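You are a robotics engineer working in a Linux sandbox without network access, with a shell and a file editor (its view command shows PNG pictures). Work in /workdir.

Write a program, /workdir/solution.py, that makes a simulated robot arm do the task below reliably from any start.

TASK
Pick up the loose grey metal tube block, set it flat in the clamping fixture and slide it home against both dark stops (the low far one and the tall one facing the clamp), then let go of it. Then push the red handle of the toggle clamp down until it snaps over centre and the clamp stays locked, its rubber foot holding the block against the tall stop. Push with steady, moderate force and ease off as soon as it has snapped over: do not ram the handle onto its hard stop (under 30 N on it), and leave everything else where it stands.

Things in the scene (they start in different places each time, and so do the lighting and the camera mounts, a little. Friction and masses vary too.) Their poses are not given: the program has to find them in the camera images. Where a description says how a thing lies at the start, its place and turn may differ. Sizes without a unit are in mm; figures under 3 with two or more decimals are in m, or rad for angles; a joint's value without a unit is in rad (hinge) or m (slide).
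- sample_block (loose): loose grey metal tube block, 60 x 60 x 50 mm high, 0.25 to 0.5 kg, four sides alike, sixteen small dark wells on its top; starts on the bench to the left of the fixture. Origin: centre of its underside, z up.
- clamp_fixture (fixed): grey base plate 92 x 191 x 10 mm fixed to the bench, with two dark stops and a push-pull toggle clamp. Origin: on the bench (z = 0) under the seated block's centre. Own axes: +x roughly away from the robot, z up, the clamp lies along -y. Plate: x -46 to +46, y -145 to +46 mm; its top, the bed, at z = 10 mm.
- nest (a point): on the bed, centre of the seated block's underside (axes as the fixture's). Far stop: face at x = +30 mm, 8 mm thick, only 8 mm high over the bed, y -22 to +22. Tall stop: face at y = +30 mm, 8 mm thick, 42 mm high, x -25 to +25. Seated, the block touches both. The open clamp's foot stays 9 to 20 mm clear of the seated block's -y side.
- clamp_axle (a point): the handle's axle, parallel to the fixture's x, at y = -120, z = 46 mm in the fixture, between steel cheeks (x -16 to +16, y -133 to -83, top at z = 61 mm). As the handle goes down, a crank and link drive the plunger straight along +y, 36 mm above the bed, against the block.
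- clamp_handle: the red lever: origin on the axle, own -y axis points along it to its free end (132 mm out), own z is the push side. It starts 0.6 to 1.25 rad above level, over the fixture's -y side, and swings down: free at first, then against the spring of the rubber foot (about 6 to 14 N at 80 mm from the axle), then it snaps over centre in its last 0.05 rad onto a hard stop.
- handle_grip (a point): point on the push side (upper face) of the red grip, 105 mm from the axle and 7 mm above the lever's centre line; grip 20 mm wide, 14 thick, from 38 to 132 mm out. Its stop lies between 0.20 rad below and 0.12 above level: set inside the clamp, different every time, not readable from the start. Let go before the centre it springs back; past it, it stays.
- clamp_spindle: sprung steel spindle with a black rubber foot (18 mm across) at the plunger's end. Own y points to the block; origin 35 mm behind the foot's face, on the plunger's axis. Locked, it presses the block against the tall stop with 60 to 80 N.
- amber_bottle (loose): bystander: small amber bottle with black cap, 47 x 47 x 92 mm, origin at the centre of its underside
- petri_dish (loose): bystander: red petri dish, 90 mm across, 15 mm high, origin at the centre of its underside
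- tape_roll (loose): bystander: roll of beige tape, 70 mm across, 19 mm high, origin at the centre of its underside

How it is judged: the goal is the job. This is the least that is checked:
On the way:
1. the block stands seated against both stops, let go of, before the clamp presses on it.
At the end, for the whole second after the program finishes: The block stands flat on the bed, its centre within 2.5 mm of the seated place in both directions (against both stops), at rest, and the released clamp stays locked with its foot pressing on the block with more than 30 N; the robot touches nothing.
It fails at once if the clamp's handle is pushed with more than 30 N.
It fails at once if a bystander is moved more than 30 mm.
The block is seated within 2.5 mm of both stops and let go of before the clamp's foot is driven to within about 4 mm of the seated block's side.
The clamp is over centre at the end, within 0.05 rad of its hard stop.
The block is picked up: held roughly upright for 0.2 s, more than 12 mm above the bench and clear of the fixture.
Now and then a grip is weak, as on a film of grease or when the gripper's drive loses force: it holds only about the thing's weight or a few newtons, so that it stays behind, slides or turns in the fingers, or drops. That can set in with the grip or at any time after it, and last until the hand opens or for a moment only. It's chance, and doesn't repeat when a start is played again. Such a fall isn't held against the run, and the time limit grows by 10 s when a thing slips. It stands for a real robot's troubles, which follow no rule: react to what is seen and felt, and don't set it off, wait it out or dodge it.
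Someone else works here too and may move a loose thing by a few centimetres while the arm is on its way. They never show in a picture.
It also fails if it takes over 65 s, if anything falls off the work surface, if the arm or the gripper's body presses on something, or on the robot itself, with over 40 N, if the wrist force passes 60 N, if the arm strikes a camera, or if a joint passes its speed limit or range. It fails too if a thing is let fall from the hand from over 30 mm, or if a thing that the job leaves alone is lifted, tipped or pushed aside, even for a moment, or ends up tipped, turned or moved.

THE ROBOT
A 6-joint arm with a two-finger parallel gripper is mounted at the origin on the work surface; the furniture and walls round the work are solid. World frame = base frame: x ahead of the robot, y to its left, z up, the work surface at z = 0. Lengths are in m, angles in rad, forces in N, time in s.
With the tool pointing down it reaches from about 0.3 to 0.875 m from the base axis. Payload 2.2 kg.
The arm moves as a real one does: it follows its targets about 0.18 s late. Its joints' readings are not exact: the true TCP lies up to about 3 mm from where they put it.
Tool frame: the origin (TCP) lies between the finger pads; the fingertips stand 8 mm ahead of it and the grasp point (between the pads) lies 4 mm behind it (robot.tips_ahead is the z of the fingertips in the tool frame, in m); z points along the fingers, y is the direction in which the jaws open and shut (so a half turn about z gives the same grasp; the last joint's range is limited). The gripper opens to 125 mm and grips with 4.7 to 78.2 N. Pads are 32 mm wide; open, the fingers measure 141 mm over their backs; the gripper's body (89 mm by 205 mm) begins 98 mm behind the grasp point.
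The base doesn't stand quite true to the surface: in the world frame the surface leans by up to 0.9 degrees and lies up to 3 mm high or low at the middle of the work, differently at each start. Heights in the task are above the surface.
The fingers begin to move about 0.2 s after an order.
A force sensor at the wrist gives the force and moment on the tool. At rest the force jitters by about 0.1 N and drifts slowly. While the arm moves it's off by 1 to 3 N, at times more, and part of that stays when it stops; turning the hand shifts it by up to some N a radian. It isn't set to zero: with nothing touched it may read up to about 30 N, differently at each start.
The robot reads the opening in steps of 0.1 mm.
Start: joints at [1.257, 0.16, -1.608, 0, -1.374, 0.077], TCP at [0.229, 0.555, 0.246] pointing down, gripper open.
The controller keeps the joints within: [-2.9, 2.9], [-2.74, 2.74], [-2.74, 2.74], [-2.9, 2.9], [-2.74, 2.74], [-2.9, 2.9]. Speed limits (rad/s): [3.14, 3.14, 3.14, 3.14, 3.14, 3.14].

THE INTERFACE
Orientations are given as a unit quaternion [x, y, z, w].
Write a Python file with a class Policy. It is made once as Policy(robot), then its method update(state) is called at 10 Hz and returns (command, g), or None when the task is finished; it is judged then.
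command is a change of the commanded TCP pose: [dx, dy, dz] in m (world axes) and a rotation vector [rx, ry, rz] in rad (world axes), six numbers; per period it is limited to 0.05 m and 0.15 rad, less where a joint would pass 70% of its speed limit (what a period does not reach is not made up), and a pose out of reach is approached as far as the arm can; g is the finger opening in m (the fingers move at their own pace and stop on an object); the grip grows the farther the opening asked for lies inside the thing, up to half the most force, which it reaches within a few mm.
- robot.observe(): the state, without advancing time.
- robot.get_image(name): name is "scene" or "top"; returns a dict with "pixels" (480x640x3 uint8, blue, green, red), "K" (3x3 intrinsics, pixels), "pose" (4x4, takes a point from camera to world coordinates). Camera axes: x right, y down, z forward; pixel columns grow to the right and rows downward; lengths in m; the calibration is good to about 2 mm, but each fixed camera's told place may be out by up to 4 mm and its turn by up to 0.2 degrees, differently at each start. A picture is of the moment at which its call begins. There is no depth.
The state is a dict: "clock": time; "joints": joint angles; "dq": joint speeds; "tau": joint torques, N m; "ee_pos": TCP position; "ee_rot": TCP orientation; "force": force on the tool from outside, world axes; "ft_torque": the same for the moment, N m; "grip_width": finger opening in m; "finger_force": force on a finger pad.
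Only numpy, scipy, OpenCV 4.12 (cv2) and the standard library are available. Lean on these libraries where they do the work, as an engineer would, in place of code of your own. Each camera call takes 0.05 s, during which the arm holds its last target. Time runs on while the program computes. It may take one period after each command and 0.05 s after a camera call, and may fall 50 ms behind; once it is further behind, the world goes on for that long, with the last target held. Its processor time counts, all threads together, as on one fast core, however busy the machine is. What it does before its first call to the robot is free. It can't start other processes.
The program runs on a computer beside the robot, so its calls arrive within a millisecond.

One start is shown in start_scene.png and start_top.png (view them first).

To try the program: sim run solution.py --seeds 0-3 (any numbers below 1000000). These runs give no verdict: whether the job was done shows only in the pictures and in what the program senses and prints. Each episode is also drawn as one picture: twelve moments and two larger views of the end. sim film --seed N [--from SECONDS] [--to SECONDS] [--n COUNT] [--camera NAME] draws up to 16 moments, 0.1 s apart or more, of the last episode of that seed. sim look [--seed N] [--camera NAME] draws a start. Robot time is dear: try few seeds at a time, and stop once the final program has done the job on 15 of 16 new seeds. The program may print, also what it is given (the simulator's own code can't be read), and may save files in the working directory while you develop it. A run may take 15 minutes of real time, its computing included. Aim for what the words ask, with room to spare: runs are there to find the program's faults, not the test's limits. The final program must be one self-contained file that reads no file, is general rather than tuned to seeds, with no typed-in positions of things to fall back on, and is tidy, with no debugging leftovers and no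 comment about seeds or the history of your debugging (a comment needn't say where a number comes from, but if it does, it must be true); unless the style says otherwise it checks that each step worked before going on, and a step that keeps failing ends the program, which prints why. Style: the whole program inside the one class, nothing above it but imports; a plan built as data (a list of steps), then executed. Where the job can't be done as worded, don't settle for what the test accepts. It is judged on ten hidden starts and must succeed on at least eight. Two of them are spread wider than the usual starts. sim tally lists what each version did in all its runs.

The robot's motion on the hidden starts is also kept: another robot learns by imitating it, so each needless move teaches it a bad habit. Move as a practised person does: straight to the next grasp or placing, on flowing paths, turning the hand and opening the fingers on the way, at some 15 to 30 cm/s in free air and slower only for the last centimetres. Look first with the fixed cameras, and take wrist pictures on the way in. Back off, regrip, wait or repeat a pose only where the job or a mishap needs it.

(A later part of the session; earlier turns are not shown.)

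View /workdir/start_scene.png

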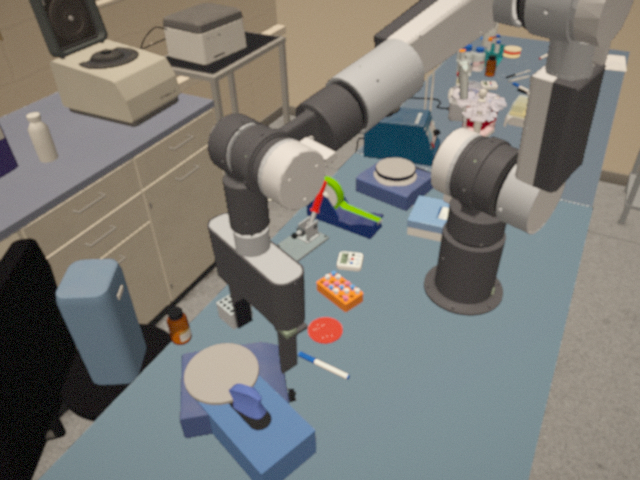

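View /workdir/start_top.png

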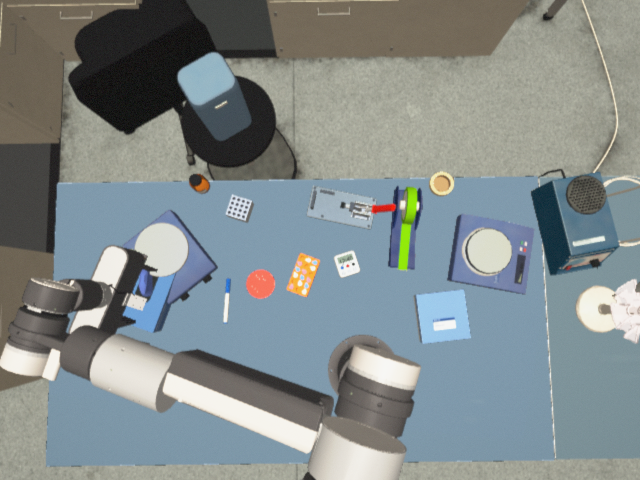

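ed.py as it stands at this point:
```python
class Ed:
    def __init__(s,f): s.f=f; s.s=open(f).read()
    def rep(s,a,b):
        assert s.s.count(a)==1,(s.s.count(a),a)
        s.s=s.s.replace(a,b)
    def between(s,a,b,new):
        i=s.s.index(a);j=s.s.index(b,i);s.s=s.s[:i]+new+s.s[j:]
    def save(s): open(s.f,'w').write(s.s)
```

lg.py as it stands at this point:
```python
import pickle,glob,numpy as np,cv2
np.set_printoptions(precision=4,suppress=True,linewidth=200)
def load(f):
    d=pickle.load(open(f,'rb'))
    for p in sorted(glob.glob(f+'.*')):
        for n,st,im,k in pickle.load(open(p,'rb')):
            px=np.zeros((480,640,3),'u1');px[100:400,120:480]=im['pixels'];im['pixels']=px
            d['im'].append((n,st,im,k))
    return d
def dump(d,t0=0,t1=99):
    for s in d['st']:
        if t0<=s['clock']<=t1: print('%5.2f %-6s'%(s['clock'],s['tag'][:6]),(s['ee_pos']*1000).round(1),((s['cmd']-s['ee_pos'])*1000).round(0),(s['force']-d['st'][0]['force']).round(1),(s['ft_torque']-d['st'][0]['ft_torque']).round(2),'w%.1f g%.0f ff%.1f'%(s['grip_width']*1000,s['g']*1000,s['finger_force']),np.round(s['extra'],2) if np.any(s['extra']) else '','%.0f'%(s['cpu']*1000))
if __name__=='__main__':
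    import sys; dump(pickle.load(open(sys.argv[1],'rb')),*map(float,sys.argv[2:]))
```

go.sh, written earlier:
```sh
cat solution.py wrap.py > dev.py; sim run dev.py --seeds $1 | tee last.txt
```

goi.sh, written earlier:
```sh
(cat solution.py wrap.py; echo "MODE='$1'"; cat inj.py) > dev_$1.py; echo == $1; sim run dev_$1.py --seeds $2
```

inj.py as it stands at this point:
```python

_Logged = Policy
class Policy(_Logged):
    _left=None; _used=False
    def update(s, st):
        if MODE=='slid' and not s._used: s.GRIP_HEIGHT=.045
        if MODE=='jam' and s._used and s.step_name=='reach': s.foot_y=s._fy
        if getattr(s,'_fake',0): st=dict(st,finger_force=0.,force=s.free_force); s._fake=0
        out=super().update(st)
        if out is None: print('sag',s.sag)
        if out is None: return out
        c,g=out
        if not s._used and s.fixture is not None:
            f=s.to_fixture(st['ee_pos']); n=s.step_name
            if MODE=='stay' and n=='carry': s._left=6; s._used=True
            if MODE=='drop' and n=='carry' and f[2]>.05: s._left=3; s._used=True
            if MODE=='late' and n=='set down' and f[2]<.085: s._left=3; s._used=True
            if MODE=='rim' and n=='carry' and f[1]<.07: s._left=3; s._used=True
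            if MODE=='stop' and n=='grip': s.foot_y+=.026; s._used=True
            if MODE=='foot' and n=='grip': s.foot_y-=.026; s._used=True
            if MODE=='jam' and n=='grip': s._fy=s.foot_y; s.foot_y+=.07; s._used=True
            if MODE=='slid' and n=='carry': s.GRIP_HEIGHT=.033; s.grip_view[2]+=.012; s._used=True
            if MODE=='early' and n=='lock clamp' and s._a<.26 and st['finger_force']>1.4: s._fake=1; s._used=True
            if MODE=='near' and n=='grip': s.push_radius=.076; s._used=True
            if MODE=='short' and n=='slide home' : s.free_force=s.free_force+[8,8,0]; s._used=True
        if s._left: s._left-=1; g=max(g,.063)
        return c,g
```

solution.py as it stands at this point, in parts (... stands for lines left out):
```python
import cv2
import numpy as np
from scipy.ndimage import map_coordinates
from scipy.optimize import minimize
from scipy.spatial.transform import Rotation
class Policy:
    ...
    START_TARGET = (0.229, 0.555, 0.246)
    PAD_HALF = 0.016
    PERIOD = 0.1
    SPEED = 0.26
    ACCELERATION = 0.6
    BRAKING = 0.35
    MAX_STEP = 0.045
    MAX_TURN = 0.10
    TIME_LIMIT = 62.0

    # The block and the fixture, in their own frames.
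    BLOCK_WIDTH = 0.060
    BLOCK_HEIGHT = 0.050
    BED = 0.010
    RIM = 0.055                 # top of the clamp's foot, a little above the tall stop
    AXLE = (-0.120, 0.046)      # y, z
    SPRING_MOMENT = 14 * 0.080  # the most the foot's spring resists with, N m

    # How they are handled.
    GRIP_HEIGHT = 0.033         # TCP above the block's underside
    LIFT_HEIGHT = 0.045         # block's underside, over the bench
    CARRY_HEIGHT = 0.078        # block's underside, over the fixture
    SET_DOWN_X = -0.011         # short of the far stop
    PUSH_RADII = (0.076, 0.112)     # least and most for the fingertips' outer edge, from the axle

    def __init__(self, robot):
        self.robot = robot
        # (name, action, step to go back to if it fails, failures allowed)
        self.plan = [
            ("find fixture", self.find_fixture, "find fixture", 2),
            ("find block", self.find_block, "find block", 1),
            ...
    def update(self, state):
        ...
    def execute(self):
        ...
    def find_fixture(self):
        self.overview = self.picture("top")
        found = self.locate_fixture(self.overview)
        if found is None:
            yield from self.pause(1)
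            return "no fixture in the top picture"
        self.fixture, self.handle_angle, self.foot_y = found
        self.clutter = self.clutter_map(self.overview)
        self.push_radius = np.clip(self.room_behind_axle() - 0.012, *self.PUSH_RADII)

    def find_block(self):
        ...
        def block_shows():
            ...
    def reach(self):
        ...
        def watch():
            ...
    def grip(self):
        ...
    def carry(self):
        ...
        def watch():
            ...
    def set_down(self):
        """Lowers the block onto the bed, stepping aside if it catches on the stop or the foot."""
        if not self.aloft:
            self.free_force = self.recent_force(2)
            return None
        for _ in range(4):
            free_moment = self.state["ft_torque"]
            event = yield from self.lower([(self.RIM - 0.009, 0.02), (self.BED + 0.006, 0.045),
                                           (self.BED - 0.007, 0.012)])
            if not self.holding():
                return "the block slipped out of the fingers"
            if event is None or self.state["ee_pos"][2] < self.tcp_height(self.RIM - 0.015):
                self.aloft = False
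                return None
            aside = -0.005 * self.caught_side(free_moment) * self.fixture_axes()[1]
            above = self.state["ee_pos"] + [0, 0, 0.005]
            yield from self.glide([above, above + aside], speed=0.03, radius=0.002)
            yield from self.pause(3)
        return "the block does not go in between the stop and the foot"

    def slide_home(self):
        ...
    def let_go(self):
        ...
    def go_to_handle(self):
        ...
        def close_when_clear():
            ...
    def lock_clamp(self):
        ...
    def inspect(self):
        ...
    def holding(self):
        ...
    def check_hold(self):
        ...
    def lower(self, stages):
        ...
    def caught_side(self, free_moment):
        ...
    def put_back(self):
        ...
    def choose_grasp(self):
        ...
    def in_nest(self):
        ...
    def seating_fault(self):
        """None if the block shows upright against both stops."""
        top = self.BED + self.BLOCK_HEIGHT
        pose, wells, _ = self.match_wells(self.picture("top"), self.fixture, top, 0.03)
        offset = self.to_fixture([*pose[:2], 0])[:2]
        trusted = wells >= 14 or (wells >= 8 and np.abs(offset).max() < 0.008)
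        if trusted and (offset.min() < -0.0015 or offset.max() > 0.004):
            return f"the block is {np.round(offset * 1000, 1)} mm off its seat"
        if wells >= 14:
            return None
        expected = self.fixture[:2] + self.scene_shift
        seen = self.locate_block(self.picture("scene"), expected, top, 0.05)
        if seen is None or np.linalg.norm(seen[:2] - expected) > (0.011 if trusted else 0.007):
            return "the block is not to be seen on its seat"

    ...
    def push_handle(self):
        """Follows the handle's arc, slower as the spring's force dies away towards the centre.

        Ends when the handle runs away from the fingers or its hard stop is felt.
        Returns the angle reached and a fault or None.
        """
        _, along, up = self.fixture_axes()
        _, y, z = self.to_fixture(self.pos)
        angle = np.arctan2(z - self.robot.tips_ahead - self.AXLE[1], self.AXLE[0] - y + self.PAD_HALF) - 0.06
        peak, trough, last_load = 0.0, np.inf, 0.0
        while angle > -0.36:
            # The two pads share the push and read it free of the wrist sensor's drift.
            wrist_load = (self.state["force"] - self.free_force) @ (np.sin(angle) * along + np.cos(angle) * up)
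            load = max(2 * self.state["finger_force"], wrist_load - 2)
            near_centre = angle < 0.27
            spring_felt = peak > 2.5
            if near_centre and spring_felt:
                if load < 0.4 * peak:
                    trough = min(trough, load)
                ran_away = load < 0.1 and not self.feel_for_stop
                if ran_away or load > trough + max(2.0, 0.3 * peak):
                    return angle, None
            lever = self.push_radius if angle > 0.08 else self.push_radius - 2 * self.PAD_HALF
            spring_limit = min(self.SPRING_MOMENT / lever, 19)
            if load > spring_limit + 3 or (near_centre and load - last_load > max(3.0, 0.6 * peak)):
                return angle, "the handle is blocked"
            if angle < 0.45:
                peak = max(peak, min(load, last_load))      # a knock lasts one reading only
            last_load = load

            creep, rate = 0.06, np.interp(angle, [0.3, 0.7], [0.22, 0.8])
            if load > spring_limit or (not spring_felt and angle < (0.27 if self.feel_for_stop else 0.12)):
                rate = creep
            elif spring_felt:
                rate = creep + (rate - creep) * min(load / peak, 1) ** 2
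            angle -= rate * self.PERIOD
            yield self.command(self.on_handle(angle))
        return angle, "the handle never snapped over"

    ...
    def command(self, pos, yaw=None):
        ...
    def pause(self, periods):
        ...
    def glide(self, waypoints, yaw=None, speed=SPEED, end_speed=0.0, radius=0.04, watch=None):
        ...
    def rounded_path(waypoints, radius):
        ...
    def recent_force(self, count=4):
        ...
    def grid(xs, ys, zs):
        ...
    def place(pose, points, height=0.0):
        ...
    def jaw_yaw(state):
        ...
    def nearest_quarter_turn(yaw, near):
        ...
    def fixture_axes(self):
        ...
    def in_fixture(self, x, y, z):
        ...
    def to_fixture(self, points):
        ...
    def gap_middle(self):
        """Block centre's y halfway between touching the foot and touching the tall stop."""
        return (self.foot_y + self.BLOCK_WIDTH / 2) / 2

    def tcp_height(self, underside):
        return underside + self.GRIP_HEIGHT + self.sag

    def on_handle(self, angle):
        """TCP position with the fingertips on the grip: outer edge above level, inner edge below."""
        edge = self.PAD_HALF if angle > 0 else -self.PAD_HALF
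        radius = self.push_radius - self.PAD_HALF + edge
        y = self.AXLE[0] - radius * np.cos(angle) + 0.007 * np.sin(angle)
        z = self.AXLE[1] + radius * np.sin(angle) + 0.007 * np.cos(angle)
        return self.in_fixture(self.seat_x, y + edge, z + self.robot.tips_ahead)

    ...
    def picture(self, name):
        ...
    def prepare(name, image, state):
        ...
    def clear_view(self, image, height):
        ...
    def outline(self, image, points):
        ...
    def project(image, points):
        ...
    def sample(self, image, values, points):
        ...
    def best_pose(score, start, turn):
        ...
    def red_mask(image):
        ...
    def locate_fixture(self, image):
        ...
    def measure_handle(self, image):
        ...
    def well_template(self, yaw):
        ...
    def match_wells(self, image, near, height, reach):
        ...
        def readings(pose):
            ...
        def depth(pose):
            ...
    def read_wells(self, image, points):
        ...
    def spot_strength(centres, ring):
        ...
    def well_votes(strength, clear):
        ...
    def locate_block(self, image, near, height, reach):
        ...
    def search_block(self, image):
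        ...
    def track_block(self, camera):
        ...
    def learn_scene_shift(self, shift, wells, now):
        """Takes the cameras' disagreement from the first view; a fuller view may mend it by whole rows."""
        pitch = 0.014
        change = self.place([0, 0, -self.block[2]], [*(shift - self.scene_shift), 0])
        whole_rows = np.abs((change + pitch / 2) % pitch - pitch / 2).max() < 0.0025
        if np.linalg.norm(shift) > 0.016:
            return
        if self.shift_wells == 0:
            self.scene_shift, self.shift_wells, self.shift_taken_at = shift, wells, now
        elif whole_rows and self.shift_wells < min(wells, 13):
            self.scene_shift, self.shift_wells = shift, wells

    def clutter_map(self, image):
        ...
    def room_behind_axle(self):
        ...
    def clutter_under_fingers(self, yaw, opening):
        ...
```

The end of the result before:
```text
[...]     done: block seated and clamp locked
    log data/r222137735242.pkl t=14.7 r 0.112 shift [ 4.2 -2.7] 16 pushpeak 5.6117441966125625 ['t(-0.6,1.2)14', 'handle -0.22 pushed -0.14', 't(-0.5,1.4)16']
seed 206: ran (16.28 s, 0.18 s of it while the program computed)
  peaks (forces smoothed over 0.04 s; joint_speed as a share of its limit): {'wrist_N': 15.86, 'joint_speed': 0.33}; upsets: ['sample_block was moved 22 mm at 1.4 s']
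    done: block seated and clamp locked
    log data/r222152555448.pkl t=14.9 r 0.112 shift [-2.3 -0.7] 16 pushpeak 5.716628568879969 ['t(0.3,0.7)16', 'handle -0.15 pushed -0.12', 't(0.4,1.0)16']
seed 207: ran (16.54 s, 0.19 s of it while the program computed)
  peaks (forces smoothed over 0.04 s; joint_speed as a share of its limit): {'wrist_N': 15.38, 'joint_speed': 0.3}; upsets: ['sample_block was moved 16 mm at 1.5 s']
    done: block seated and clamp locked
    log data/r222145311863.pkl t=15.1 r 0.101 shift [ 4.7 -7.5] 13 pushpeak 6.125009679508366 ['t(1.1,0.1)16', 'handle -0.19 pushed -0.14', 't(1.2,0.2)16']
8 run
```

```bash
cd /workdir; python3 - <<'E'
from ed import Ed
e=Ed('solution.py')
e.rep("        if np.linalg.norm(shift) > 0.016:\n","        place_is_sure = now - self.top_saw_at < 0.2 or self.shift_wells > 0\n        if np.linalg.norm(shift) > (0.024 if place_is_sure else 0.016):\n")
e.rep("(0.011 if trusted else 0.007)","0.009")
e.save()
E
sed -n '/def go_to_handle/,/-- handling the clamp/p' solution.py; sh go.sh 300-307 | grep -v 'drawn\|printed'
```

```text
    def go_to_handle(self):
        """Brings the closed fingers up to the handle, and checks the block before the foot moves."""
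        def close_when_clear():
            if self.state["ee_pos"][2] > self.BED + self.BLOCK_HEIGHT + 0.012:
                self.opening = 0.0

        way = [[*self.pos[:2], 0.12], self.on_handle(self.handle_angle + 0.4),
               self.on_handle(self.handle_angle + 0.1)]
        yield from self.glide(way, self.fixture[2], end_speed=0.09, watch=close_when_clear)
        self.free_force = self.recent_force(3)
        fault = self.seating_fault()
        if fault:
            yield from self.glide([self.on_handle(self.handle_angle + 0.4)])
        return fault

    def lock_clamp(self):
        """Swings the handle over centre, then lifts off and checks that it stays down."""
        angle, fault = yield from self.push_handle()
        yield from self.glide([self.on_handle(angle + 0.15), self.on_handle(angle + 0.3)], speed=0.1)
        yield from self.pause(2)
        seen = self.measure_handle(self.picture("scene"))
        if self.state["finger_force"] < 0.3:
            if fault is None and (seen is None or seen < min(angle + 0.2, 0.28)):
                return None
            if seen is not None and seen < min(angle + 0.08, 0.15):
                return None
        if fault:
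            self.push_radius = max(self.push_radius - 0.012, self.PUSH_RADII[0])
        self.feel_for_stop = True
        return fault or "the handle sprang back"

    def inspect(self):
        fault = self.seating_fault()
        if fault:
            yield from self.pause(1)
            return self.seating_fault()

    # ------------------------------------------------------------------ handling the block

    def holding(self):
        return abs(self.state["grip_width"] - self.BLOCK_WIDTH) < 0.003

    def check_hold(self):
        """Returns a fault if the block is gone, "slid" if the scene camera shows it lower in the hand."""
        if not self.holding():
            return "the block slipped out of the fingers"
        if self.grip_view is None:
            return None
        image = self.picture("scene")
        top = image["state"]["ee_pos"] + self.grip_view
        wells = self.place([*top[:2], self.jaw_yaw(image["state"])], self.wells, top[2])
        drops = np.arange(-4, 26)
        play = self.grid([-2, 0, 2], [-2, 0, 2], [0])
        points = wells + play[:, None, None] - self.grid([0], [0], drops)[:, None]
        clear = self.sample(image, self.clear_view(image, top[2]), points)
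        scores = self.well_votes(self.spot_strength(*self.read_wells(image, points)), clear).sum(-1).max(0)
        drop = drops[scores.argmax()]
        if drop >= 5 and scores.max() > max(5, scores[drops <= 2].max() + 2.5):
            self.sag += drop / 1000
            self.grip_view[2] -= drop / 1000
            return "slid"

    def lower(self, stages):
        """Goes down through (underside height, speed) stages; returns "touched" on contact."""
        for underside, speed in stages:
            while self.pos[2] > self.tcp_height(underside) + 1e-6 and self.holding():
                self.free_force = np.median(self.forces[-6:-1], axis=0)
                if self.state["force"][2] - self.free_force[2] > 3:
                    yield self.command([*self.pos[:2], self.state["ee_pos"][2]])
                    if self.state["force"][2] - self.free_force[2] > 2:
                        return "touched"
                z = max(self.pos[2] - speed * self.PERIOD, self.tcp_height(underside))
                yield self.command([*self.pos[:2], z])

    def caught_side(self, free_moment):
        """+1 if the block's underside is supported on the fixture's +y side, else -1."""
        sensor_to_underside = [0, 0, -0.21 - self.GRIP_HEIGHT]
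        force = self.state["force"] - self.free_force
        moment = self.state["ft_torque"] - free_moment - np.cross(sensor_to_underside, force)
        return 1 if moment @ self.fixture_axes()[0] > 0 else -1

    def put_back(self):
        """Stands the held block where it was picked up, to take it afresh."""
        height = self.tcp_height(self.CARRY_HEIGHT + 0.01)
        x, y, _ = self.block
        way = [[*self.pos[:2], height], [x, y, height], [x, y, self.tcp_height(self.block_base + 0.03)]]
        yield from self.glide(way, self.nearest_quarter_turn(self.block[2], self.yaw), end_speed=0.02, radius=0.02)
        yield from self.lower([(self.block_base - 0.01, 0.015)])
        yield from self.pause(2)

    def choose_grasp(self):
        """Yaw and opening: the least turn to the fixture and the widest jaws that have room."""
        aligned = self.nearest_quarter_turn(self.block[2], self.fixture[2])
        if self.in_nest():
            return aligned, 0.1
        crosswise = aligned - np.copysign(np.pi / 2, aligned - self.fixture[2])
        options = [(yaw, opening, turn_cost + opening_cost)
                   for yaw, turn_cost in ((aligned, 0), (crosswise, 0.15))
                   for opening, opening_cost in ((0.125, 0), (0.105, 0.02), (0.088, 0.06))]
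        if abs(crosswise - self.yaw) < 0.3 and self.pos[2] < 0.2:
            options = [(yaw, opening, cost - 0.2 * (yaw == crosswise)) for yaw, opening, cost in options]
        yaw, opening, _ = min(options, key=lambda option: option[2] + self.clutter_under_fingers(*option[:2]))
        return yaw, opening

    def in_nest(self):
        x, y, _ = self.to_fixture([*self.block[:2], 0])
        skew = self.nearest_quarter_turn(self.block[2], self.fixture[2]) - self.fixture[2]
        return -0.025 < x < 0.003 and -0.024 < y < 0.003 and abs(skew) < 0.3

    def seating_fault(self):
        """None if the block shows upright against both stops."""
        top = self.BED + self.BLOCK_HEIGHT
        pose, wells, _ = self.match_wells(self.picture("top"), self.fixture, top, 0.03)
        offset = self.to_fixture([*pose[:2], 0])[:2]
        trusted = wells >= 14 or (wells >= 8 and np.abs(offset).max() < 0.008)
        if trusted and (offset.min() < -0.0015 or offset.max() > 0.004):
            return f"the block is {np.round(offset * 1000, 1)} mm off its seat"
        if wells >= 14:
            return None
        expected = self.fixture[:2] + self.scene_shift
        seen = self.locate_block(self.picture("scene"), expected, top, 0.05)
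        if seen is None or np.linalg.norm(seen[:2] - expected) > 0.009:
            return "the block is not to be seen on its seat"

    # ------------------------------------------------------------------ handling the clamp
seed 300: ran (16.17 s, 0.23 s of it while the program computed)
  peaks (forces smoothed over 0.04 s; joint_speed as a share of its limit): {'wrist_N': 16.71, 'joint_speed': 0.28}; upsets: ['sample_block was moved 15 mm at 1.8 s']
    done: block seated and clamp locked
    log data/r222202849664.pkl t=14.8 r 0.097 shift [-4.4  4.2] 16 pushpeak 6.563432281579935 ['t(0.4,0.5)14', 'handle -0.09 pushed -0.01', 't(0.6,0.9)16']
seed 301: ran (16.62 s, 0.17 s of it while the program computed)
  peaks (forces smoothed over 0.04 s; joint_speed as a share of its limit): {'wrist_N': 15.36, 'joint_speed': 0.4}; upsets: ['sample_block was moved 23 mm at 1.1 s']
    done: block seated and clamp locked
    log data/r222202996816.pkl t=15.2 r 0.077 shift [0.8 6. ] 14 pushpeak 8.10402752873344 ['t(1.2,-0.3)16', 'handle -0.15 pushed -0.10', 't(1.4,0.1)16']
seed 302: ran (15.4 s, 0.2 s of it while the program computed)
  peaks (forces smoothed over 0.04 s; joint_speed as a share of its limit): {'wrist_N': 17.22, 'joint_speed': 0.36}; upsets: ['sample_block was moved 35 mm at 1.2 s']
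    done: block seated and clamp locked
    log data/r222200022363.pkl t=14.0 r 0.112 shift [-5.8  1.3] 16 pushpeak 5.498673115388328 ['t(-0.4,0.6)15', 'handle -0.2 pushed -0.15', 't(-0.3,1.2)16']
seed 303: ran (15.69 s, 0.19 s of it while the program computed)
  peaks (forces smoothed over 0.04 s; joint_speed as a share of its limit): {'wrist_N': 17.38, 'joint_speed': 0.27}
    done: block seated and clamp locked
    log data/r222216580956.pkl t=14.3 r 0.08700000000000001 shift [-4.3 -3.8] 15 pushpeak 7.46635446233995 ['t(0.3,-0.1)12', 's(1.5,-1.3)15', 'handle 0.02 pushed 0.04', 't(0.5,0.5)16']
seed 304: ran (18.16 s, 0.11 s of it while the program computed)
  peaks (forces smoothed over 0.04 s; joint_speed as a share of its limit): {'wrist_N': 15.23, 'joint_speed': 0.39}
    'carry': the block slipped out of the fingers; going back to 'find block'
    done: block seated and clamp locked
    log data/r222235523374.pkl t=16.8 r 0.112 shift [  6.3 -11.2] 16 pushpeak 6.117235676794053 ['t(-13.0,15.0)6', 's(0.3,1.6)16', 'handle 0.1 pushed 0.13', 't(0.7,1.3)16']
seed 305: ran (15.92 s, 0.22 s of it while the program computed)
  peaks (forces smoothed over 0.04 s; joint_speed as a share of its limit): {'wrist_N': 16.01, 'joint_speed': 0.41}; upsets: ['sample_block was moved 32 mm at 1.1 s']
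    done: block seated and clamp locked
    log data/r222226885455.pkl t=14.5 r 0.112 shift [ 0.1 -0.2] 8 pushpeak 6.243765147046361 ['t(0.0,0.0)0', 's(-2.5,-0.4)16', 'handle -0.18 pushed -0.12', 't(-0.3,0.3)16']
seed 306: ran (16.37 s, 0.17 s of it while the program computed)
  peaks (forces smoothed over 0.04 s; joint_speed as a share of its limit): {'wrist_N': 27.56, 'joint_speed': 0.34}; upsets: ['sample_block was moved 31 mm at 0.8 s']
    done: block seated and clamp locked
    log data/r222231726145.pkl t=15.0 r 0.112 shift [ 1.7 -7.9] 16 pushpeak 5.654165373921387 ['t(0.3,-0.2)8', 's(-0.3,1.3)15', 'handle -0.08 pushed -0.02', 't(0.3,0.0)16']
seed 307: ran (15.37 s, 0.17 s of it while the program computed)
  peaks (forces smoothed over 0.04 s; joint_speed as a share of its limit): {'wrist_N': 18.08, 'joint_speed': 0.44}
    done: block seated and clamp locked
    log data/r222239586835.pkl t=14.0 r 0.112 shift [-5.3 -0.6] 15 pushpeak 6.185017987700121 ['t(0.3,-0.5)4', 's(-0.7,2.8)15', 'handle 0.06 pushed 0.11', 't(0.2,-0.0)16']
8 run
```

```bash
cd /workdir; python3 - <<'E'
from lg import *
seen=set()
for f in sorted(glob.glob('data/r*.pkl'))[2:]:
    v=pickle.load(open(f,'rb'))['vars'];k=tuple(v['fixture'].round(3)[:2])
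    if k in seen: continue
    seen.add(k);print(v['fixture'].round(3),round(v['handle_angle'],2),round(v.get('push_radius',0),3),v['block'].round(3))
E
python3 lg.py data/r222231726145.pkl 4.5 9.6 | tr -s ' '; python3 lg.py data/r222226885455.pkl 0 3.6 | tr -s ' '; ls pics | grep _301
```

```text
[ 0.509  0.212 -0.216] 0.95 0 [0.457 0.355 0.982]
[0.487 0.236 0.137] 1.1 0 [0.342 0.335 1.265]
[ 0.489  0.185 -0.008] 1.05 0 [0.416 0.43  1.002]
[ 0.487  0.132 -0.209] 0.95 0 [0.522 0.342 0.322]
[ 0.505  0.224 -0.132] 0.9 0.112 [0.381 0.351 0.685]
[ 0.48   0.166 -0.15 ] 0.9 0.112 [0.415 0.375 0.674]
[ 0.48   0.182 -0.093] 1.05 0.112 [0.436 0.43  1.159]
[ 0.513  0.196 -0.184] 0.85 0.112 [0.41  0.291 0.971]
[0.449 0.18  0.072] 1.05 0.112 [0.437 0.385 0.617]
[0.512 0.199 0.068] 1.1 0.112 [0.413 0.415 0.841]
[ 0.476  0.323 -0.236] 0.9 0.112 [0.355 0.289 1.376]
[ 0.511  0.202 -0.002] 1.0 0.112 [0.402 0.342 0.807]
[0.478 0.157 0.101] 0.95 0.112 [0.4   0.286 0.893]
[ 0.478  0.139 -0.128] 1.0 0.099 [0.477 0.259 1.42 ]
[ 0.504  0.207 -0.225] 1.05 0.112 [0.396 0.301 1.425]
[ 0.501  0.218 -0.186] 0.85 0.112 [0.401 0.312 0.174]
[ 0.513  0.183 -0.06 ] 1.15 0.112 [0.412 0.288 0.027]
[ 0.442  0.185 -0.04 ] 1.05 0.112 [0.409 0.327 0.136]
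[0.482 0.121 0.054] 0.95 0.091 [0.393 0.291 1.114]
[ 0.513  0.213 -0.005] 0.8 0.112 [0.369 0.291 1.515]
[0.456 0.182 0.032] 0.9 0.112 [0.397 0.368 0.307]
[ 0.475  0.202 -0.17 ] 1.1 0.112 [ 0.37   0.344 -0.03 ]
[ 0.502  0.207 -0.146] 0.85 0.112 [0.397 0.338 1.33 ]
[ 0.492  0.238 -0.16 ] 0.85 0.112 [ 0.333  0.269 -0.023]
[ 0.51   0.195 -0.168] 0.85 0.112 [0.489 0.366 0.823]
[ 0.437  0.137 -0.017] 0.8 0.101 [0.501 0.252 0.182]
[ 0.505  0.204 -0.111] 0.85 0.112 [0.398 0.381 1.13 ]
[ 0.473  0.196 -0.023] 0.8 0.112 [0.381 0.312 0.32 ]
[ 0.464  0.135 -0.142] 0.95 0.097 [0.466 0.271 0.087]
[0.426 0.108 0.128] 1.05 0.077 [0.426 0.355 0.417]
[ 0.476  0.121 -0.134] 1.1 0.087 [ 0.425  0.282 -0.022]
[ 0.431  0.196 -0.026] 0.95 0.112 [0.441 0.358 0.866]
[0.433 0.166 0.097] 1.05 0.112 [0.377 0.366 0.695]
[0.452 0.206 0.009] 1.15 0.112 [0.41  0.354 1.057]
[0.499 0.223 0.112] 1.15 0.112 [0.441 0.388 0.975]
 4.52 carry [414.8 194.6 112.5] [ 8. -39. -15.] [-0.4 -2.5 -3.4] [-0.41 0.15 -0.09] w59.9 g55 ff39.0 17
 4.67 carry [418.7 171.2 109. ] [ 5. -16. -17.] [-0.9 -1.5 -3.1] [-0.43 0.21 -0.07] w59.9 g55 ff39.0 12
 4.82 set do [422.1 159.2 101.4] [ 1. -4. -12.] [-0.2 -1. -3.5] [-0.35 0.11 -0.09] w59.9 g55 ff39.0 16
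 4.97 set do [422.2 155.4 94.3] [ 1. -1. -6.] [-0.5 -0.2 -3.7] [-0.25 0.14 -0.08] w59.9 g55 ff39.0 1
 5.07 set do [422.5 155.1 91.9] [ 1. -0. -6.] [-1. -0.1 -3.2] [-0.22 0.15 -0.06] w59.9 g55 ff39.0 1
 5.17 set do [422.9 155.2 90. ] [ 0. -0. -6.] [-0.8 0.2 -3.2] [-0.22 0.15 -0.08] w59.9 g55 ff39.0 1
 5.27 set do [422.8 155. 87.9] [ 0. -0. -6.] [-0.8 0.3 -3.4] [-0.22 0.16 -0.07] w59.9 g55 ff39.0 1
 5.37 set do [422.8 154.8 85.8] [ 0. -0. -6.] [-0.6 0.1 -3.2] [-0.24 0.15 -0.07] w59.9 g55 ff39.0 1
 5.47 set do [422.7 154.8 83.7] [ 0. -0. -8.] [-0.8 0.1 -2.5] [-0.23 0.17 -0.07] w59.9 g55 ff39.0 1
 5.57 set do [422.8 154.7 81.7] [ 0. 0. -11.] [-0.8 -0.2 -2.9] [-0.24 0.18 -0.06] w59.9 g55 ff39.0 1
 5.67 set do [423.1 154.8 78.6] [ 0. -0. -12.] [-0.7 0.1 -2.7] [-0.2 0.13 -0.09] w59.9 g55 ff39.0 1
 5.77 set do [422.8 154.6 74.3] [ 0. 0. -12.] [-1.1 0.3 -3. ] [-0.24 0.16 -0.08] w59.9 g55 ff39.0 1
 5.87 set do [422.6 154.5 69.7] [ 1. 0. -12.] [-1. -0.2 -2.7] [-0.22 0.15 -0.07] w59.9 g55 ff39.0 1
 5.97 set do [422.7 154.5 65.3] [ 0. 0. -13.] [-0.5 0. -3.2] [-0.23 0.16 -0.08] w59.9 g55 ff39.0 1
 6.07 set do [422.7 154.5 60.8] [ 0. 0. -11.] [-0.6 0.4 -2.7] [-0.21 0.15 -0.07] w59.9 g55 ff39.0 1
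 6.17 set do [422.7 154.5 56.4] [ 0. 0. -8.] [-0.8 -0. -2.9] [-0.23 0.14 -0.06] w59.9 g55 ff39.0 1
 6.27 set do [422.5 154.4 52.6] [ 1. 0. -5.] [-0.7 0.4 -3. ] [-0.22 0.14 -0.09] w59.9 g55 ff39.0 1
 6.37 set do [422.5 154.4 50.2] [ 1. 0. -4.] [-0.6 -0.2 -3.1] [-0.22 0.16 -0.06] w59.9 g55 ff39.0 1
 6.47 set do [422.9 154.6 49. ] [ 0. 0. -4.] [-0.6 -0.1 -3.1] [-0.24 0.15 -0.07] w59.9 g55 ff39.0 1
 6.57 set do [422.9 154.6 47.8] [ 0. 0. -4.] [-0.5 -0.2 -2.9] [-0.22 0.15 -0.07] w59.9 g55 ff39.0 1
 6.67 set do [422.9 154.6 46.5] [ 0. 0. -4.] [-0.6 -0. -3. ] [-0.22 0.17 -0.06] w59.9 g55 ff39.0 0
 6.77 set do [422.8 154.6 45.2] [ 0. 0. -4.] [-0.7 0.1 -3.3] [-0.24 0.13 -0.08] w59.9 g55 ff39.0 1
 6.87 set do [422.8 154.6 44. ] [ 0. 0. -4.] [-0.7 0.1 -3. ] [-0.2 0.15 -0.08] w59.9 g55 ff39.0 1
 6.97 set do [422.8 154.5 42.8] [ 0. 0. -4.] [-0.9 0.2 -3. ] [-0.2 0.17 -0.07] w59.9 g55 ff39.0 1
 7.07 set do [422.8 154.5 41.5] [ 0. 0. -4.] [-0.9 -0.2 -2.8] [-0.23 0.16 -0.07] w59.9 g55 ff39.0 1
 7.17 set do [422.9 154.6 40.8] [ 0. 0. -4.] [-1.8 -0.4 -0.1] [-0.22 0.41 -0.09] w59.9 g55 ff39.0 1
 7.27 slide [423.1 154.6 40.7] [ 1. 2. -3.] [-3.3 -0.5 11.8] [-0.28 1.3 -0.03] w59.9 g55 ff39.0 1
 7.37 slide [423.1 154.6 40.6] [ 2. 4. -3.] [-4.8 -0.6 19.9] [-0.27 1.94 -0.06] w59.9 g55 ff39.0 1
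 7.47 slide [423.2 154.7 40.6] [ 3. 6. -2.] [-6.5 -1.2 26. ] [-0.38 2.6 -0.02] w59.9 g55 ff39.0 1
 7.57 slide [424.3 155.4 40.6] [ 3. 6. -2.] [-5.2 -2.9 23.6] [-0.78 2.17 0.01] w59.9 g55 ff39.0 1
 7.67 slide [425.6 156.7 40.7] [ 3. 6. -1.] [-3.8 -4.4 20.3] [-1.09 1.66 0.05] w59.9 g55 ff39.0 1
 7.77 slide [426.8 158.4 40.7] [ 3. 6. -1.] [-3.3 -3.3 16.6] [-0.95 1.37 0.02] w59.9 g55 ff39.0 1
 7.87 slide [427.8 159.9 40.8] [ 3. 6. -0.] [-3.3 -2.9 14.9] [-0.8 1.33 0. ] w59.9 g55 ff39.0 1
 7.97 slide [428.8 161.1 40.8] [ 4. 6. -0.] [-3. -2.3 11.7] [-0.75 1.16 0.01] w59.9 g55 ff39.0 1
 8.07 slide [429.8 162.4 40.8] [4. 6. 0.] [-2.9 -2.2 8.9] [-0.63 0.97 0.01] w59.9 g55 ff39.0 1
 8.17 slide [430.9 163.9 40.8] [4. 6. 1.] [-2. -1.9 6.6] [-0.56 0.8 -0.01] w59.9 g55 ff39.0 1
 8.27 slide [432. 165.1 40.9] [5. 6. 1.] [-1.7 -2.4 4.1] [-0.86 0.65 -0.1 ] w59.9 g55 ff39.0 1
 8.37 slide [432.1 165.2 40.8] [6. 7. 1.] [-2.4 -7.8 5.5] [-1.97 0.8 -0.14] w59.9 g55 ff39.0 1
 8.47 slide [432.2 165.2 40.8] [7. 6. 1.] [ -4.4 -11.1 7.5] [-2.55 1.11 -0.2 ] w59.9 g55 ff39.0 1
 8.57 slide [433.1 165.3 40.8] [7. 6. 2.] [ -3.7 -12.3 7.9] [-2.92 1.23 -0.16] w59.9 g55 ff39.1 1
 8.67 slide [433.2 165.3 40.9] [8. 6. 2.] [ -6.8 -13.3 9.6] [-3.1 1.47 -0.21] w59.9 g55 ff39.1 1
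 8.77 slide [433.3 165.3 40.9] [9. 5. 2.] [ -8.2 -13.1 10.2] [-3.05 1.88 -0.25] w59.9 g55 ff39.1 1
 8.87 let go [433.3 165.3 41. ] [0. 0. 0.] [-10.1 -10.8 10.1] [-2.51 2.38 -0.3 ] w59.9 g55 ff39.1 1
 8.97 let go [433.4 165.3 41. ] [-0. 0. -0.] [-11. -9.3 9.6] [-2.13 2.67 -0.27] w59.9 g85 ff39.1 1
 9.07 let go [433.2 165.2 40.9] [0. 0. 0.] [-4.5 -4.6 2.2] [-1.21 1.1 -0.3 ] w59.9 g85 ff39.0 1
 9.17 let go [433. 165.2 40.8] [0. 0. 0.] [-1.3 -2.4 -0.4] [-0.72 0.41 -0.2 ] w59.9 g85 ff39.0 1
 9.27 go to [434.1 166.2 41.6] [-1. -1. 5.] [-0.3 -0.2 0.3] [-0.23 0.11 -0.05] w76.5 g85 ff0.0 1.15 1
 9.37 go to [433.7 166.1 41.6] [-0. -1. 17.] [-1. -0.2 -0.5] [-0.22 0.18 -0.07] w84.0 g85 ff0.0 1
 9.47 go to [433. 165.5 44. ] [ 0. -0. 33.] [-0.5 0.2 -0.6] [-0.2 0.09 -0.07] w84.9 g85 ff0.0 1
 9.57 go to [430.5 164.2 50.9] [ 3. -2. 50.] [-0.9 -0.1 -2.1] [-0.26 0.21 -0.07] w85.0 g85 ff0.0 1
 0.00 reach [227.4 554.4 242.4] [ 6. -4. 3.] [0. 0. 0.] [0. 0. 0.] w125.1 g125 ff0.0 305
 0.37 reach [227.4 554.5 242.4] [ 22. -19. 0.] [-0.1 -0.1 0.1] [-0.02 0.01 0. ] w125.1 g125 ff0.0 25
 0.52 reach [230.9 552.5 244.3] [ 44. -43. -6.] [-0.5 0.5 0.3] [0.07 0.04 0. ] w125.0 g125 ff0.0 12
 0.67 reach [244.7 539.1 243.3] [ 57. -56. -10.] [ 1.2 -0. 0.4] [-0.03 -0.05 -0.01] w125.0 g125 ff0.0 25
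 0.82 reach [268. 516.4 240. ] [ 61. -61. -11.] [ 1.6 -1.2 0.3] [-0.15 -0.16 -0.03] w125.0 g125 ff0.0 11
 0.97 reach [294.9 490. 235.8] [ 62. -62. -12.] [ 1.3 -2.4 -1.1] [-0.2 -0.21 -0.01] w125.0 g125 ff0.0 17
 1.12 reach [322.4 462.8 231.2] [ 57. -53. -33.] [ 1.7 -1.5 0.1] [-0.26 -0.19 -0.03] w125.0 g125 ff0.0 20
 1.27 reach [350. 435.9 226.3] [ 51. -45. -55.] [ 1.7 -2.2 1.4] [-0.41 -0.15 -0.04] w125.0 g125 ff0.0 26
 1.42 reach [373.5 415.2 207.3] [ 49. -42. -63.] [ 1. -2.3 -0.4] [-0.31 -0.06 -0.03] w125.0 g125 ff0.0 20
 1.57 reach [395.3 395.9 181.4] [ 41. -34. -71.] [ 0.6 -2.2 -0.5] [-0.36 -0.04 -0.05] w125.0 g125 ff0.0 24
 1.72 reach [416.6 378.1 154.2] [ 24. -20. -75.] [ 1.4 -2.6 0.3] [-0.41 -0.05 -0.07] w125.0 g125 ff0.0 25
 1.87 reach [432.6 364.5 122.1] [ 9. -7. -66.] [ 0.9 -2.9 -1.3] [-0.42 -0.03 -0.05] w125.0 g125 ff0.0 26
 2.02 reach [439.8 358. 90.8] [ 1. -0. -50.] [-0.3 -1.2 -1.4] [-0.31 0.05 -0.06] w125.0 g125 ff0.0 28
 2.17 reach [441.4 356.5 65.5] [ -0. 1. -32.] [-1.5 -0.6 -1. ] [-0.24 0.07 -0.06] w125.0 g125 ff0.0 10
 2.32 reach [441.5 356.6 47.6] [ -0. 1. -15.] [-0.5 -0.5 -0.5] [-0.19 0.05 -0.07] w125.0 g125 ff0.0 10
 2.47 reach [441.4 356.8 37.7] [-0. 1. -5.] [ 0.5 -0.7 -0.6] [-0.17 0.05 -0.06] w125.0 g125 ff0.0 26
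 2.62 grip [441.5 357.1 34.8] [-0. 0. -2.] [ 0.1 -0. 0.2] [-0.15 0.04 -0.05] w125.0 g55 ff0.0 19
 2.77 grip [441.5 357.3 34.3] [-0. 0. -1.] [ 0.1 -0.1 0.3] [-0.17 0.05 -0.05] w125.0 g55 ff0.0 1
 2.87 grip [441.1 357.4 34. ] [-0. 0. -1.] [-0.1 0. 0.4] [-0.16 0.08 -0.04] w125.0 g55 ff0.0 1
 2.97 grip [440.9 357.4 33.8] [ 0. 0. -1.] [-0. -0.1 0.3] [-0.15 0.06 -0.05] w108.0 g55 ff0.0 0
 3.07 grip [440.8 357.4 33.7] [ 0. 0. -1.] [-0.1 0. 0.3] [-0.17 0.06 -0.05] w81.6 g55 ff0.0 1
 3.17 carry [441. 357.4 33.7] [0. 0. 5.] [-1. 0.1 0.1] [-0.18 -0.05 -0.07] w59.9 g55 ff37.5 9
 3.32 carry [440.8 357.5 33.7] [ 0. -1. 17.] [-0.1 -0. 0.9] [-0.21 -0.02 -0.09] w59.9 g55 ff39.0 1
 3.42 carry [439.5 356.4 34.1] [ 1. -5. 34.] [-0. 0.6 -6.1] [-0.08 -0.02 -0.06] w59.9 g55 ff39.0 1
 3.52 carry [437.3 354.4 40.9] [ 1. -17. 46.] [-0.1 -0.1 -5. ] [-0.11 0.04 -0.08] w59.9 g55 ff39.0 1
film_66_301.png
```

```bash
cd /workdir; python3 - <<'E'
from ed import Ed
e=Ed('solution.py')
e.rep("(self.BED - 0.007, 0.012)","(self.BED - 0.013, 0.012)")
e.rep("self.block_base - 0.01, 0.015","self.block_base - 0.013, 0.012")
e.rep("    PUSH_RADII = (0.076, 0.112)     # least and most for the fingertips' outer edge, from the axle\n","""    PUSH_RADII = (0.060, 0.076, 0.112)      # fingertips' outer edge from the axle ...
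    PUSH_ROOMS = (0.066, 0.088, 0.124)      # ... for this much free room behind the axle
""")
e.rep("np.clip(self.room_behind_axle() - 0.012, *self.PUSH_RADII)","np.interp(self.room_behind_axle(), self.PUSH_ROOMS, self.PUSH_RADII)")
e.rep("    SPRING_MOMENT","    GRIP_START = 0.038          # where the red grip begins, from the axle\n    SPRING_MOMENT")
e.between("    def on_handle(","        y = self.AXLE[0] - radius",'''    def lever(self, angle):
        """Where the fingertips bear on the grip: with their outer edge above level, further in below."""
        return self.push_radius if angle > 0 else max(self.push_radius - 2 * self.PAD_HALF, self.GRIP_START)

    def on_handle(self, angle):
        """TCP position with the fingertips on the grip at this handle angle."""
        radius = self.lever(angle)
        edge = self.PAD_HALF + radius - self.push_radius
''')
e.rep('''            lever = self.push_radius if angle > 0.08 else self.push_radius - 2 * self.PAD_HALF
            spring_limit = min(self.SPRING_MOMENT / lever, 19)''','''            spring_limit = min(self.SPRING_MOMENT / self.lever(angle - 0.1), 19)''')
e.rep("while angle > -0.36","while angle > -0.42")
e.rep("self.AXLE[0] - y + self.PAD_HALF) - 0.06\n","self.AXLE[0] - y + self.PAD_HALF)\n        angle -= 0.007 / self.push_radius\n")
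e.rep('''        yield from self.glide([self.on_handle(angle + 0.15), self.on_handle(angle + 0.3)], speed=0.1)''','''        lift = 0.033 / self.push_radius
        yield from self.glide([self.on_handle(angle + lift / 2), self.on_handle(angle + lift)], speed=0.1)''')
e.rep('''self.on_handle(self.handle_angle + 0.1)]''','''self.on_handle(self.handle_angle + 0.012 / self.push_radius)]''')
e.rep('''        if self.state["finger_force"] < 0.3:
            if fault is None''','''        if self.state["finger_force"] < 0.3:
            # If the push ended without a snap being felt, the picture must show the handle well down.
            if fault is None''')
e.save()
e=Ed('inj.py'); e.rep("s.push_radius=.076","s.push_radius=.060"); e.save()
e=Ed('wrap.py'); e.rep("s._a-.3","s._a-.033/s.push_radius"); e.save()
E
sh goi.sh near 5-7 | grep -v drawn; sh go.sh 306 | grep -v drawn
```

View /workdir/pics/film_66_301.png

```text
== near
seed 5: ran (15.87 s, 0.17 s of it while the program computed)
  peaks (forces smoothed over 0.04 s; joint_speed as a share of its limit): {'wrist_N': 16.66, 'joint_speed': 0.45}
  printed:
    done: block seated and clamp locked
    log data/r222318796037.pkl t=14.4 r 0.06 shift [ 3.3 -3.6] 10 pushpeak 12.30794015340507 ['t(-26.9,29.1)2', 's(0.7,2.5)15', 'handle -0.22 pushed -0.19', 't(0.4,0.8)12', 's(0.7,2.7)15']
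    sag 0.0006476254017416805
seed 6: ran (15.44 s, 0.14 s of it while the program computed)
  peaks (forces smoothed over 0.04 s; joint_speed as a share of its limit): {'wrist_N': 17.29, 'joint_speed': 0.28}
  printed:
    done: block seated and clamp locked
    log data/r222329140179.pkl t=14.0 r 0.06 shift [8.6 0.5] 15 pushpeak 10.699711803629413 ['t(-27.6,15.5)0', 's(0.2,0.9)15', 'handle 0.08 pushed 0.14', 't(0.8,1.1)11', 's(0.3,1.1)15']
    sag 0.0007164171844772707
seed 7: ran (15.62 s, 0.12 s of it while the program computed)
  peaks (forces smoothed over 0.04 s; joint_speed as a share of its limit): {'wrist_N': 16.89, 'joint_speed': 0.45}
  printed:
    done: block seated and clamp locked
    log data/r222315321214.pkl t=14.2 r 0.06 shift [ 1.9 -3.6] 11 pushpeak 10.6888328245077 ['t(-28.1,11.9)0', 's(-2.5,1.1)15', 'handle -0.1 pushed 0.03', 't(-0.1,0.3)15']
    sag 0.000575829829283038
3 run
seed 306: ran (16.18 s, 0.08 s of it while the program computed)
  peaks (forces smoothed over 0.04 s; joint_speed as a share of its limit): {'wrist_N': 18.39, 'joint_speed': 0.34}; upsets: ['sample_block was moved 31 mm at 0.7 s']
  printed:
    done: block seated and clamp locked
    log data/r222357130129.pkl t=14.8 r 0.112 shift [ 1.7 -7.9] 16 pushpeak 5.644676350657392 ['t(0.3,-0.2)9', 's(-0.4,1.2)15', 'handle -0.09 pushed -0.02', 't(0.3,0.0)16']
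1 run
```

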